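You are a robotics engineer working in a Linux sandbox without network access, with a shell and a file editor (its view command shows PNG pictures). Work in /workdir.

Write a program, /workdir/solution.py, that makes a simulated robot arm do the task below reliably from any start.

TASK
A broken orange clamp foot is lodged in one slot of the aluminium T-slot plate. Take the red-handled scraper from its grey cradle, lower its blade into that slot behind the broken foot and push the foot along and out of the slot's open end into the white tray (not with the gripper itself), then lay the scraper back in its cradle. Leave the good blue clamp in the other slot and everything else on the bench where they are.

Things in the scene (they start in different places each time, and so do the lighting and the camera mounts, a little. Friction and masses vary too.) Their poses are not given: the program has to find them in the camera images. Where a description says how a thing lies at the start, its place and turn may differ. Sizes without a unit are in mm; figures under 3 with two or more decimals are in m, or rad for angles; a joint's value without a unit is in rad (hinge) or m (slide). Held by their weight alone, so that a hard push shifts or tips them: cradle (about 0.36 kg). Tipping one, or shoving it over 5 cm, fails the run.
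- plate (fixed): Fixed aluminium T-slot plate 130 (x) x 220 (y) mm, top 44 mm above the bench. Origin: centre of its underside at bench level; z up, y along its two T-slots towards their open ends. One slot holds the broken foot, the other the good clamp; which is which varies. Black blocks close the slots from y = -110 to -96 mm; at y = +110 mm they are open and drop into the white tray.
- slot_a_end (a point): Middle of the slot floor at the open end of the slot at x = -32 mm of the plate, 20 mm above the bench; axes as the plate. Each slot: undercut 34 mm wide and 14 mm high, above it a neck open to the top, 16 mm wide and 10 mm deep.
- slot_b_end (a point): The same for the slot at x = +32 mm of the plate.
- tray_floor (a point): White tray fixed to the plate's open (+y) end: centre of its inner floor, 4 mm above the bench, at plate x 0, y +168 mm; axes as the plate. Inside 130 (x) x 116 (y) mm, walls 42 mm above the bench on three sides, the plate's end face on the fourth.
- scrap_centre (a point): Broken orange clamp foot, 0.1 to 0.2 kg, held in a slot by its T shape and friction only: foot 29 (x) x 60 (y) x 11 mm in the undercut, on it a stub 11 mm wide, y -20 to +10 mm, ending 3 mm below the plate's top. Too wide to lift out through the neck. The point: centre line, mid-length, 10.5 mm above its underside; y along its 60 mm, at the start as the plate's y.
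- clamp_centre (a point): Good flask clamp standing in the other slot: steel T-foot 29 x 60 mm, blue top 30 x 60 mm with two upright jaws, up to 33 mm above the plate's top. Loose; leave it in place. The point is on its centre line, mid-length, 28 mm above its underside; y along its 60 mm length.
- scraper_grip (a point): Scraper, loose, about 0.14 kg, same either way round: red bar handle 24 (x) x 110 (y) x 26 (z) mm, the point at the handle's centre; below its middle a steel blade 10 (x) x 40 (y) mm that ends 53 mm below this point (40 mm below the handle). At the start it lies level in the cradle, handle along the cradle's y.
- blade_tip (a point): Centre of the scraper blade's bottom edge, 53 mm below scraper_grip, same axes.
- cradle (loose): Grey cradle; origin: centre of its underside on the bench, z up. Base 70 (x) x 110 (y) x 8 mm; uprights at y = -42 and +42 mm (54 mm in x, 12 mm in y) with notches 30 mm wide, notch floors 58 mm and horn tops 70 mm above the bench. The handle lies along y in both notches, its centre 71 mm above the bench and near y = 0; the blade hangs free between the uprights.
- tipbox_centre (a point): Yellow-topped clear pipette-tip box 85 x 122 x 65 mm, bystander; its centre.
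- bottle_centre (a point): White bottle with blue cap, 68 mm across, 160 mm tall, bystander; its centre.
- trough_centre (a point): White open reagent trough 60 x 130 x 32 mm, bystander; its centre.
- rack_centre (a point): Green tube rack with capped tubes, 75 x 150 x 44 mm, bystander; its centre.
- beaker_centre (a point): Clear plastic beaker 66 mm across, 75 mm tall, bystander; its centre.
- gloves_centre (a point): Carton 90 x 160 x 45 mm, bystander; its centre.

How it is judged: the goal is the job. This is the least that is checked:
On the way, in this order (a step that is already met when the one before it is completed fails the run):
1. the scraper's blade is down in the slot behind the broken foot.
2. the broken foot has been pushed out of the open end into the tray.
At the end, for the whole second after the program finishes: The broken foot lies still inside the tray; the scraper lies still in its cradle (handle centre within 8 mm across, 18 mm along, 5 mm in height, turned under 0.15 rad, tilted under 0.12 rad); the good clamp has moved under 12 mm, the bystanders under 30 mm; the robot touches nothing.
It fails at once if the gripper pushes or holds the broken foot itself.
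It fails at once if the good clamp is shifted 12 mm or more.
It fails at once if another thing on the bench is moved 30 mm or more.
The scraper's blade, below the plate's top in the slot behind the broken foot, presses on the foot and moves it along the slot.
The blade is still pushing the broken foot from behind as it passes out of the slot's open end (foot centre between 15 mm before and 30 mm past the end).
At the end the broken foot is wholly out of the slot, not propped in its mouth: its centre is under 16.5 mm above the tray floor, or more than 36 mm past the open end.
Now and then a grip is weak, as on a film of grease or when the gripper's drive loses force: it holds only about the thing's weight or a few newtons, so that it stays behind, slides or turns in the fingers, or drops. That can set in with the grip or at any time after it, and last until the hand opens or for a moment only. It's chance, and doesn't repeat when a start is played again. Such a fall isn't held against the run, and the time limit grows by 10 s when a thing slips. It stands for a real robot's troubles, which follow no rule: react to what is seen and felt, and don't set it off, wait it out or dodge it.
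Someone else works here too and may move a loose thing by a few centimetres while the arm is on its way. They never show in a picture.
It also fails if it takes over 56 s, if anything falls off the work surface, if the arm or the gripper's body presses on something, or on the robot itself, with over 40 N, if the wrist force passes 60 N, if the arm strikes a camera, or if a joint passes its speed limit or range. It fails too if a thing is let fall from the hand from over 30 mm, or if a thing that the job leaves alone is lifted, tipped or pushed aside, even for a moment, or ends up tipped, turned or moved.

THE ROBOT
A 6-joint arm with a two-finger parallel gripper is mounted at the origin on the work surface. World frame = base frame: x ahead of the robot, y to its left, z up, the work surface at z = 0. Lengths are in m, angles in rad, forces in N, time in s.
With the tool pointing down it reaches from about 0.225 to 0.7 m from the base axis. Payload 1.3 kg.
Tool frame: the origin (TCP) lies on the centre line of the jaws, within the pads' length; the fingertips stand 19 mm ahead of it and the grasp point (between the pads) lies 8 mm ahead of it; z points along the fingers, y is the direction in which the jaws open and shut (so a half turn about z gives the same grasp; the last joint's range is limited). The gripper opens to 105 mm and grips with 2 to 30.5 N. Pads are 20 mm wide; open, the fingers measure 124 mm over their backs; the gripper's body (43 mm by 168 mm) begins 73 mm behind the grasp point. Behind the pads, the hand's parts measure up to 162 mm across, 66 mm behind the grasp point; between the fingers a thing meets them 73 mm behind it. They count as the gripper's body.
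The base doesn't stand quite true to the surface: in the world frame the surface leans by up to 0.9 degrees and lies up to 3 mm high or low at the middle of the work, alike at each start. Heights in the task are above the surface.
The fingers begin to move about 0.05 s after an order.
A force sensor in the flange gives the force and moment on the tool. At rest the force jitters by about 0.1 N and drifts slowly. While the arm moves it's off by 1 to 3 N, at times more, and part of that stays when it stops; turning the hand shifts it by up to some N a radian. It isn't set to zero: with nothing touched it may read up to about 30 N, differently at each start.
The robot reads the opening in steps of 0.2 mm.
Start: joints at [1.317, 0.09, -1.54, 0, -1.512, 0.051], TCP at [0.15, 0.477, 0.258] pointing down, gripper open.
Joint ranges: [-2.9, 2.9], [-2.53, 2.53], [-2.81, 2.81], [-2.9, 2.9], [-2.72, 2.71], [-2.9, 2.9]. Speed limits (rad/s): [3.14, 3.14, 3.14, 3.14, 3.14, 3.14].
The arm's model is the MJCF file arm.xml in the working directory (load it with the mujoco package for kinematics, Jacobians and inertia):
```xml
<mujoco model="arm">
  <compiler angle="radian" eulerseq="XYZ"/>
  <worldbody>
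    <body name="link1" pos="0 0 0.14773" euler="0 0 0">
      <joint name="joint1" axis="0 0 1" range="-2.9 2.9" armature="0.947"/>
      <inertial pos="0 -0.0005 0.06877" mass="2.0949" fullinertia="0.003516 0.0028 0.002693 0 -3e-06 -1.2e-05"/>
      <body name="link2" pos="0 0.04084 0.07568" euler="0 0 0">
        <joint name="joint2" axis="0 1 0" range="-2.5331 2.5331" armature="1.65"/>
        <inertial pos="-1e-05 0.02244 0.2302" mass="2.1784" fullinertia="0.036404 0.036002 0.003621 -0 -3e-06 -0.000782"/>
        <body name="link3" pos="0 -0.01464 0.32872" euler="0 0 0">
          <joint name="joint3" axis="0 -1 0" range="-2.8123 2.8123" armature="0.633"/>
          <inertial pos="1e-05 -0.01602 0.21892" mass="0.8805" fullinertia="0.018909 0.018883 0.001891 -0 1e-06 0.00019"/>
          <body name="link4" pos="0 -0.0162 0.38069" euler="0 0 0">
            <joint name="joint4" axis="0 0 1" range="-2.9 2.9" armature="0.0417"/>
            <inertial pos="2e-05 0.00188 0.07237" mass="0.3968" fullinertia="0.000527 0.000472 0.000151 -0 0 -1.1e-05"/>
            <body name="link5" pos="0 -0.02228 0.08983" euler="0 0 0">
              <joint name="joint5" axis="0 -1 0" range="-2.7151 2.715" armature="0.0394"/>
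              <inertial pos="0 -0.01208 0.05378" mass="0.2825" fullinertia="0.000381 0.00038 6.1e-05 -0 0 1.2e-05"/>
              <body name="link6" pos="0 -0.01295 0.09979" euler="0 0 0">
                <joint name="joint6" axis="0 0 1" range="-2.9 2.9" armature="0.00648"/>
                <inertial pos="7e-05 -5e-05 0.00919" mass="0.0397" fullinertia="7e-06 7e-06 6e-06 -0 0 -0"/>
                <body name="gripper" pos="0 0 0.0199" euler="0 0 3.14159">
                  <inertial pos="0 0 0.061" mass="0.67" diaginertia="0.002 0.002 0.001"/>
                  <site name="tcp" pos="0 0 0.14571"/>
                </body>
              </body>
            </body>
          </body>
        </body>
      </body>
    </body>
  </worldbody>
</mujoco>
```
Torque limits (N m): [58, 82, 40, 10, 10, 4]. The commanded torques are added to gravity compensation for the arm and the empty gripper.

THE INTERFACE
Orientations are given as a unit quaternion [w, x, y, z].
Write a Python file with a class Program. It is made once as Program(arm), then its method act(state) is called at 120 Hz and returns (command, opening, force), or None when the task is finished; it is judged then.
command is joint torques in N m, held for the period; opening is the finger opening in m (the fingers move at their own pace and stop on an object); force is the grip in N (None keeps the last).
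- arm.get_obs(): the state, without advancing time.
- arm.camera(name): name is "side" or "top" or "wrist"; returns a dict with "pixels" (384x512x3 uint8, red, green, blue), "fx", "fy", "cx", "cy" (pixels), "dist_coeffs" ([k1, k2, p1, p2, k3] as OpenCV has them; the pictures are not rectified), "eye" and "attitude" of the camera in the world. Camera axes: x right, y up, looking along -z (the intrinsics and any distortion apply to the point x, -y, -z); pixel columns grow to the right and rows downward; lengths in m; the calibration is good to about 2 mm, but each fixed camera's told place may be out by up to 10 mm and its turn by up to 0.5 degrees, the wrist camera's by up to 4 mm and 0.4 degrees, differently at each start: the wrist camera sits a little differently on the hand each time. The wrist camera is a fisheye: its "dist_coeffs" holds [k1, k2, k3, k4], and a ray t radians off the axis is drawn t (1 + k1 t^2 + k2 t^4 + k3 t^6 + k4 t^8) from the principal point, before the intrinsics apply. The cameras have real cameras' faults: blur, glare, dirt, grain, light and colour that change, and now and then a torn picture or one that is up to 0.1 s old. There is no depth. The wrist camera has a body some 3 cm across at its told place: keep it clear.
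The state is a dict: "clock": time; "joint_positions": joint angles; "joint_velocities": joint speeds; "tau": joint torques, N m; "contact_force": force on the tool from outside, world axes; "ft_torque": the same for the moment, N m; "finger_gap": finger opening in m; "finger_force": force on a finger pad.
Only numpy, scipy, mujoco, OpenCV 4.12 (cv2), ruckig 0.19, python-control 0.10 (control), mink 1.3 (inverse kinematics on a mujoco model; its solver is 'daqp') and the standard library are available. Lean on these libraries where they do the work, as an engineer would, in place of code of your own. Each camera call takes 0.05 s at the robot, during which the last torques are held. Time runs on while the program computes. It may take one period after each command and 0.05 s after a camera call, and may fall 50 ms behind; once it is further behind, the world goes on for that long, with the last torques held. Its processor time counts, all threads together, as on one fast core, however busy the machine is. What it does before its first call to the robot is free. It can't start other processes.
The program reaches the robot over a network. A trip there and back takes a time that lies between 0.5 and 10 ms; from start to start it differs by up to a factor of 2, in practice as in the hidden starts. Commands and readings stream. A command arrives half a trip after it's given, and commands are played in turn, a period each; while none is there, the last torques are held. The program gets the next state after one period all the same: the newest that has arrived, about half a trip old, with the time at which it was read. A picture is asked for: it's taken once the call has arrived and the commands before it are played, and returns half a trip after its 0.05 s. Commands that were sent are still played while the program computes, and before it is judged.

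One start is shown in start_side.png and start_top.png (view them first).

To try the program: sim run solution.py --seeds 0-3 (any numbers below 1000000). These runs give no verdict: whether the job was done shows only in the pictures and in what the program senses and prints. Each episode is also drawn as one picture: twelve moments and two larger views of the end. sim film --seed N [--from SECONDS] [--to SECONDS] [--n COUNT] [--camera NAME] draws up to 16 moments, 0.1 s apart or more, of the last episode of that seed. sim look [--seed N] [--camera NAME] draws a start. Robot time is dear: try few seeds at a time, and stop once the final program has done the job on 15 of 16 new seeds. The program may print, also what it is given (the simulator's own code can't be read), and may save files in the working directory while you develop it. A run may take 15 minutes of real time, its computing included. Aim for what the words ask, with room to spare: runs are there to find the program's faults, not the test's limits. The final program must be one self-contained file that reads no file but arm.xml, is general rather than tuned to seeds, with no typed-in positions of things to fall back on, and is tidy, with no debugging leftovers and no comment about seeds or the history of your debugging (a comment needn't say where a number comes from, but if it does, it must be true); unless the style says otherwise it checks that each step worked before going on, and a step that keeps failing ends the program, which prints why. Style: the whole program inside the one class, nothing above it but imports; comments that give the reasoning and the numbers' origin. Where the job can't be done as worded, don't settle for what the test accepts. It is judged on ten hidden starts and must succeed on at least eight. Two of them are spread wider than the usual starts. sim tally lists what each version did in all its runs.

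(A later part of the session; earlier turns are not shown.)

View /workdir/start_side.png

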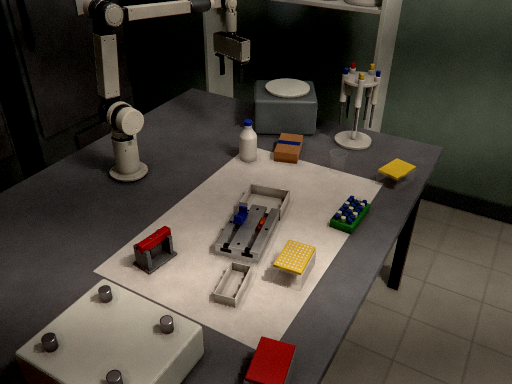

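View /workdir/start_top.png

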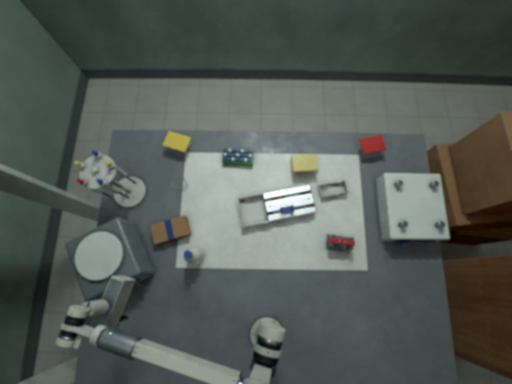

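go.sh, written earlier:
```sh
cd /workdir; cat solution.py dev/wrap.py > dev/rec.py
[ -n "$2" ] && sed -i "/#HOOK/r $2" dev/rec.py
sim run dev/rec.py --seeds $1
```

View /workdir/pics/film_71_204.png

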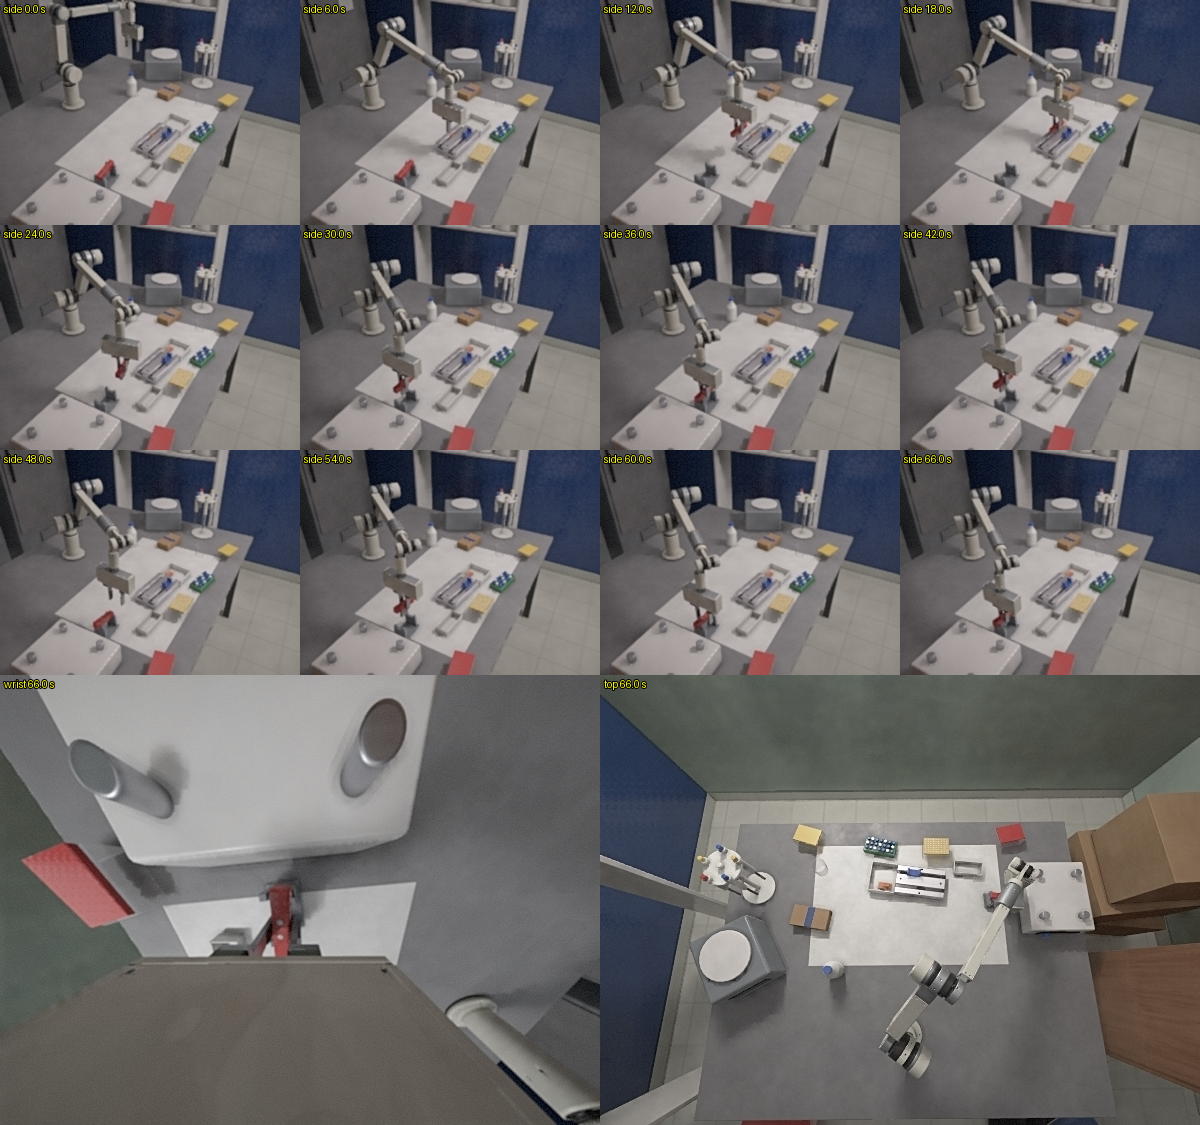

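View /workdir/pics/part_3_204.png

```bash
cd /workdir; sim film --seed 204 --from 23 --to 38 --camera side; cat dev/wrap.py dev/go.sh dev/t7.py; sim tally
```

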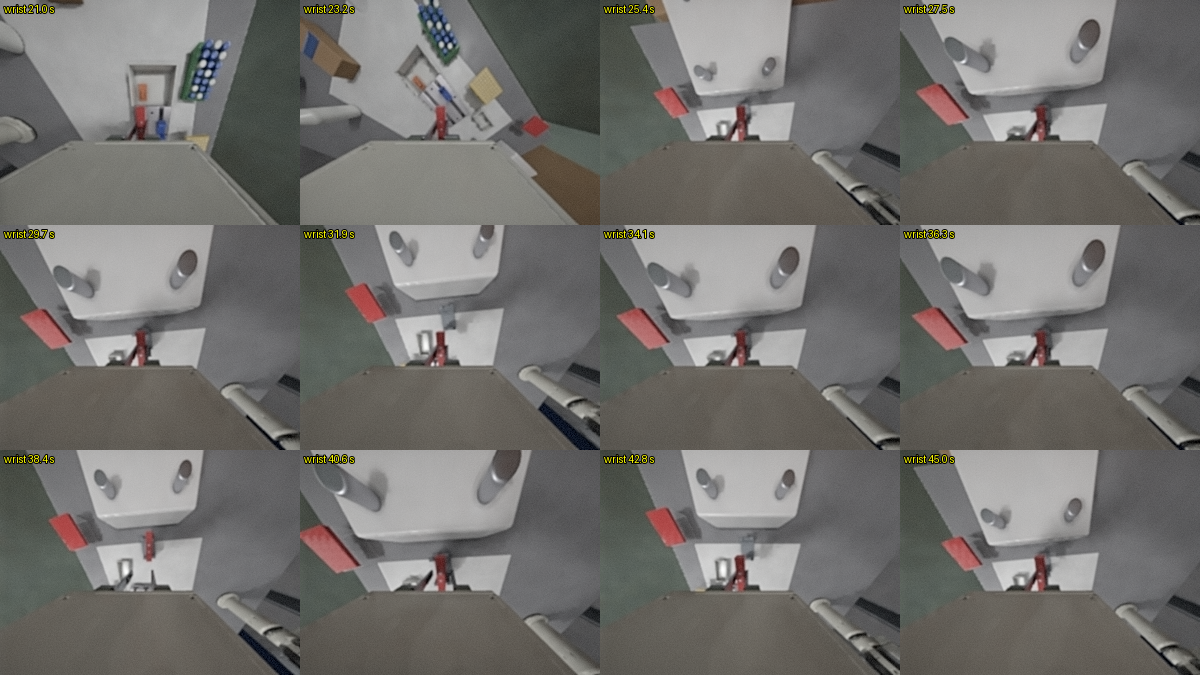

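```text
picture: /workdir/pics/part_4_204.png

import pickle as _p, time as _t, traceback as _tb
_Base = Program; np.set_printoptions(suppress=True)
class Program(_Base):
    def __init__(s, arm):
        s._log=[]; s._pics=[]; s._txt=[]; super().__init__(arm)
    def make_view(s,name,shots):
        s._pics.append(dict(name=name,shots=shots,state=s.state,**{k:getattr(s,k,None) for k in('plate','cradle','scraper','held','mount','slot_x','foot_y')}))
        return super().make_view(name,shots)
    def say(s,t): s._txt.append((s.state['clock'],t)); super().say(t)
    def find_in_hand(s,v):
        r=super().find_in_hand(v); c=s.relative(s.held if s.gripped is None else s.gripped.pose,r[0])
        s._g=getattr(s,'_g',[])+['%.0f:%.0f,%.0f,%.0f/%.0f'%(s.state['clock'],*c[[1,2,4]]*1e3,r[1]*100)]; return r
    def find_cradle(s,v):
        r=super().find_cradle(v); s.say(f'cradle {(s.relative(s.cradle,r[0])[[0,1,3]]*1e3).round(1)} {r[1]:.2f}'); return r
    def see_fallen(s,v,f):
        r=super().see_fallen(v,f); s.say(f'fallen {s.relative(s.plate,r[0]).round(3)} {r[1]}'); return r
    def fit_plate(s,a,b):
        r=super().fit_plate(a,b); s.say(f'plate {s.coordinates(r[0]).round(3)} {r[2].sum()}/{len(r[2])}'); return r
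    def feel_down(s,d):
        r=yield from super().feel_down(d); s.say(f'touch {r} {(s.blade()*1e3).round(1) if s.held is not None else s.hand()[2,3]}'); return r
    def seated(s):
        if s.foot_out: s.say(f'seated {(s.relative(s.cradle,s.scraper)[:4]*1e3).round(1)}')
        return super().seated()
    #HOOK
    def act(s,st):
        try: r=super().act(st)
        except Exception: print(_tb.format_exc()); r=None
        s._log.append(np.r_[st['clock'],st['joint_positions'],s.q_ref,st['contact_force'],st['ft_torque'],st['finger_gap'],st['finger_force'],s.hand()[:3,3],s.hand(s.q_ref)[:3,3]])
        if r is None or (st['clock']>65 and not hasattr(s,'_fn')):
            s._fn=getattr(s,'_fn',f'data/r/{_t.time_ns()//10**6}.pkl'); print(s._fn,*getattr(s,'_g',[]))
            for d in s._pics:
                if len(d['shots'])==3 and d['shots'][0] is not d['shots'][1]: a,b,c=[x['pixels'] for x in d['shots']]; d['shots']=[dict(d['shots'][2],pixels=np.maximum(np.minimum(a,b),np.minimum(np.maximum(a,b),c)))]*3
            _p.dump((np.array(s._log),s._pics,s._txt),open(s._fn,'wb'))
        return r
cd /workdir; cat solution.py dev/wrap.py > dev/rec.py
[ -n "$2" ] && sed -i "/#HOOK/r $2" dev/rec.py
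sim run dev/rec.py --seeds $1
from show import *
T=[];rng=np.random.default_rng(0)
for fn in sorted(glob.glob('data/r/*')):
    L,pics,txt=pickle.load(open(fn,'rb'))
    if pics and len(sys.argv)>1 and fn<'data/r/'+sys.argv[1]: continue
    for t,s in txt:
        if not s.startswith('cradle ['): continue
        d=min(pics,key=lambda d:abs(d['state']['clock']-t)); p,v=restore(d)
        if p.cradle is None: p.see_scraper(v); p.cradle=p.bench_frame(p.scraper)
        if p.held is not None: p.hide_scraper(v)
        c0=p.cradle; c,sup=p.find_cradle(v); err=[]
        for k in range(1):
            p.cradle=c0@p.pose(*rng.uniform(-.04,.04,2),0,rng.uniform(-.3,.3)); e=p.relative(c,p.find_cradle(v)[0]); err.append(np.abs(e[[0,1,3]]))
        print(fn[-8:-4],round(t,1),(p.relative(c0,c)[[0,1,3]]*1e3).round(1),round(sup,2),'perturbed',(np.max(err,0)*1e3).round(1))
        u=p.project(v,c[:3,3]+[0,0,.04]).astype(int); im=draw(p,v,d['shots'],[(c,p.CRADLE,(0,255,255))],(u[1]-40,u[1]+40,u[0]-30,u[0]+30),5); cv2.putText(im,fn[-8:-4],(2,14),0,.5,(0,0,255),1); T.append(im)
cv2.imwrite('m1.png',grid(T,6))
versions 1-3: 27 runs
version 4, dev/rec.py: 2 runs, on seeds 1-2; peak wrist force 4 N, highest fall 1 mm, largest shift of a thing to be left alone 0 mm
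version 5, dev/rec.py: 8 runs, on seeds 2-9; peak wrist force 16 N, highest fall 7 mm, largest shift of a thing to be left alone 0 mm
version 6, dev/rec.py: 3 runs, on seeds 3-5; peak wrist force 9 N, highest fall 39 mm, largest shift of a thing to be left alone 8 mm
version 7, dev/rec.py: 3 runs, on seeds 7,12,14; peak wrist force 23 N, highest fall 56 mm, largest shift of a thing to be left alone 0 mm
version 8, dev/rec.py: 2 runs, on seeds 7,15; peak wrist force 4 N, highest fall 3 mm, largest shift of a thing to be left alone 0 mm
version 9, dev/rec.py: 3 runs, on seeds 16-18; peak wrist force 5 N, highest fall 2 mm, largest shift of a thing to be left alone 0 mm
version 10, dev/rec.py: 3 runs, on seeds 19-21; peak wrist force 5 N, highest fall 3 mm, largest shift of a thing to be left alone 0 mm
version 11, dev/rec.py: 1 runs, on seeds 14; peak wrist force 5 N, highest fall 54 mm, largest shift of a thing to be left alone 0 mm
version 12, dev/rec.py: 2 runs, on seeds 12,22; peak wrist force 4 N, highest fall 48 mm, largest shift of a thing to be left alone 0 mm
version 13, dev/rec.py: 1 runs, on seeds 12; peak wrist force 4 N, highest fall 41 mm, largest shift of a thing to be left alone 0 mm
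version 14, dev/rec.py: 8 runs, on seeds 100-107; peak wrist force 4 N, highest fall 3 mm, largest shift of a thing to be left alone 0 mm
version 15, solution.py as it stands: 8 runs, on seeds 200-207; peak wrist force 5 N, highest fall 3 mm, largest shift of a thing to be left alone 0 mm
```

View /workdir/pics/part_4_204.png

```bash
cd /workdir; bash dev/go.sh 204; cat dev/show.py
```

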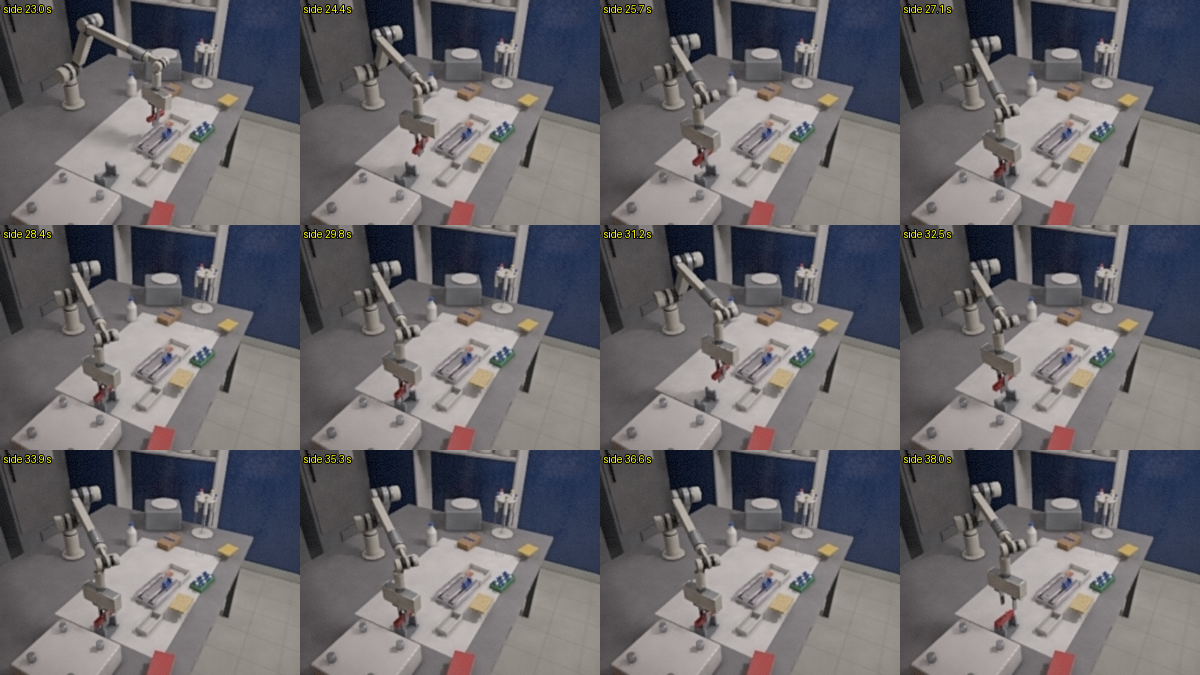

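```text
seed 204: stopped at 56.00 s: out of time (56.0 s, 1.14 s of it while the program computed)
  peaks (forces smoothed over 0.04 s; joint_speed as a share of its limit): {'wrist_N': 4.29, 'joint_speed': 0.77}
  printed:
      5.7 s  plate [ 0.635 -0.078 -0.002 -0.133  0.007  0.001] 8/8
      5.7 s  the foot is at x -32, y +7 mm on the plate
      7.2 s  cradle [ 1.  -2.4 32.5] 0.57
     14.9 s  touch True [-31.7 -55.3  20.8]
     21.5 s  the foot is in the tray, centre 46 mm past the end
     24.4 s  cradle [   5.1   -0.4 -132. ] 0.59
     27.3 s  touch True [ -40.3 -352.7   29.8]
     28.2 s  touch True [ -43.3 -352.9   29.9]
     29.2 s  touch True [ -37.9 -351.6   30.1]
     31.4 s  cradle [-1.   0.5 20.3] 0.53
     34.3 s  touch True [ -39.7 -352.9   29.8]
     35.2 s  touch True [ -42.8 -353.    29.8]
     36.2 s  touch True [ -37.5 -351.8   30.1]
     38.4 s  cradle [-3.6  0.4 94.8] 0.61
     38.4 s  seated [  3.7  -4.2  71.  -99. ]
     43.2 s  cradle [   4.4   -0.4 -108.6] 0.54
     46.5 s  touch True [ -40.5 -353.5   18.9]
     48.3 s  cradle [ -4.5   0.1 123.3] 0.60
     48.3 s  seated [   4.4    2.1   71.  -135.4]
     53.3 s  cradle [   4.3   -1.5 -123.5] 0.55
seed 204 drawn, picture: /workdir/pics/film_72_204.png
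1 run
from off import *
import matplotlib; matplotlib.use('Agg'); import matplotlib.pyplot as plt
def load(fn): return pickle.load(open(sorted(glob.glob(f'/workdir/data/r/*{fn}*'))[-1],'rb'))
def restore(d):
    p=Program(None); p.state=d['state']
    for k in('plate','cradle','scraper','held','mount','slot_x','foot_y'): setattr(p,k,d[k])
    return p,p.make_view(d['name'],d['shots'])
if __name__=='__main__':
    L,pics,txt=load(sys.argv[1]); T=[]; t0,t1=map(float,sys.argv[2:4]) if len(sys.argv)>2 else (0,99)
    for d in pics[2:]:
        if not t0<=d['state']['clock']<=t1: continue
        im=np.median([c['pixels'] for c in d['shots']],0).astype(np.uint8)[50:260,176:326,::-1]; im=cv2.resize(im,None,fx=2,fy=2,interpolation=cv2.INTER_CUBIC)
        cv2.putText(im,'%.1f'%d['state']['clock'],(5,20),0,.7,(0,255,255),2); T.append(im)
    cv2.imwrite('m1.png',grid(T,6))
    L=L[(L[:,0]>=t0)&(L[:,0]<=t1)];t=L[:,0]; f,A=plt.subplots(6,figsize=(18,12),sharex=True)
    A[0].plot(t,L[:,13:16]);A[1].plot(t,L[:,16:19]);A[2].plot(t,L[:,19]*1e3);A[3].plot(t,L[:,20]);A[4].plot(t,L[:,21:24]);A[5].plot(t,(L[:,21:24]-L[:,24:27])*1e3)
    for a in A:a.grid()
    plt.tight_layout();plt.savefig('m2.png',dpi=80)
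```

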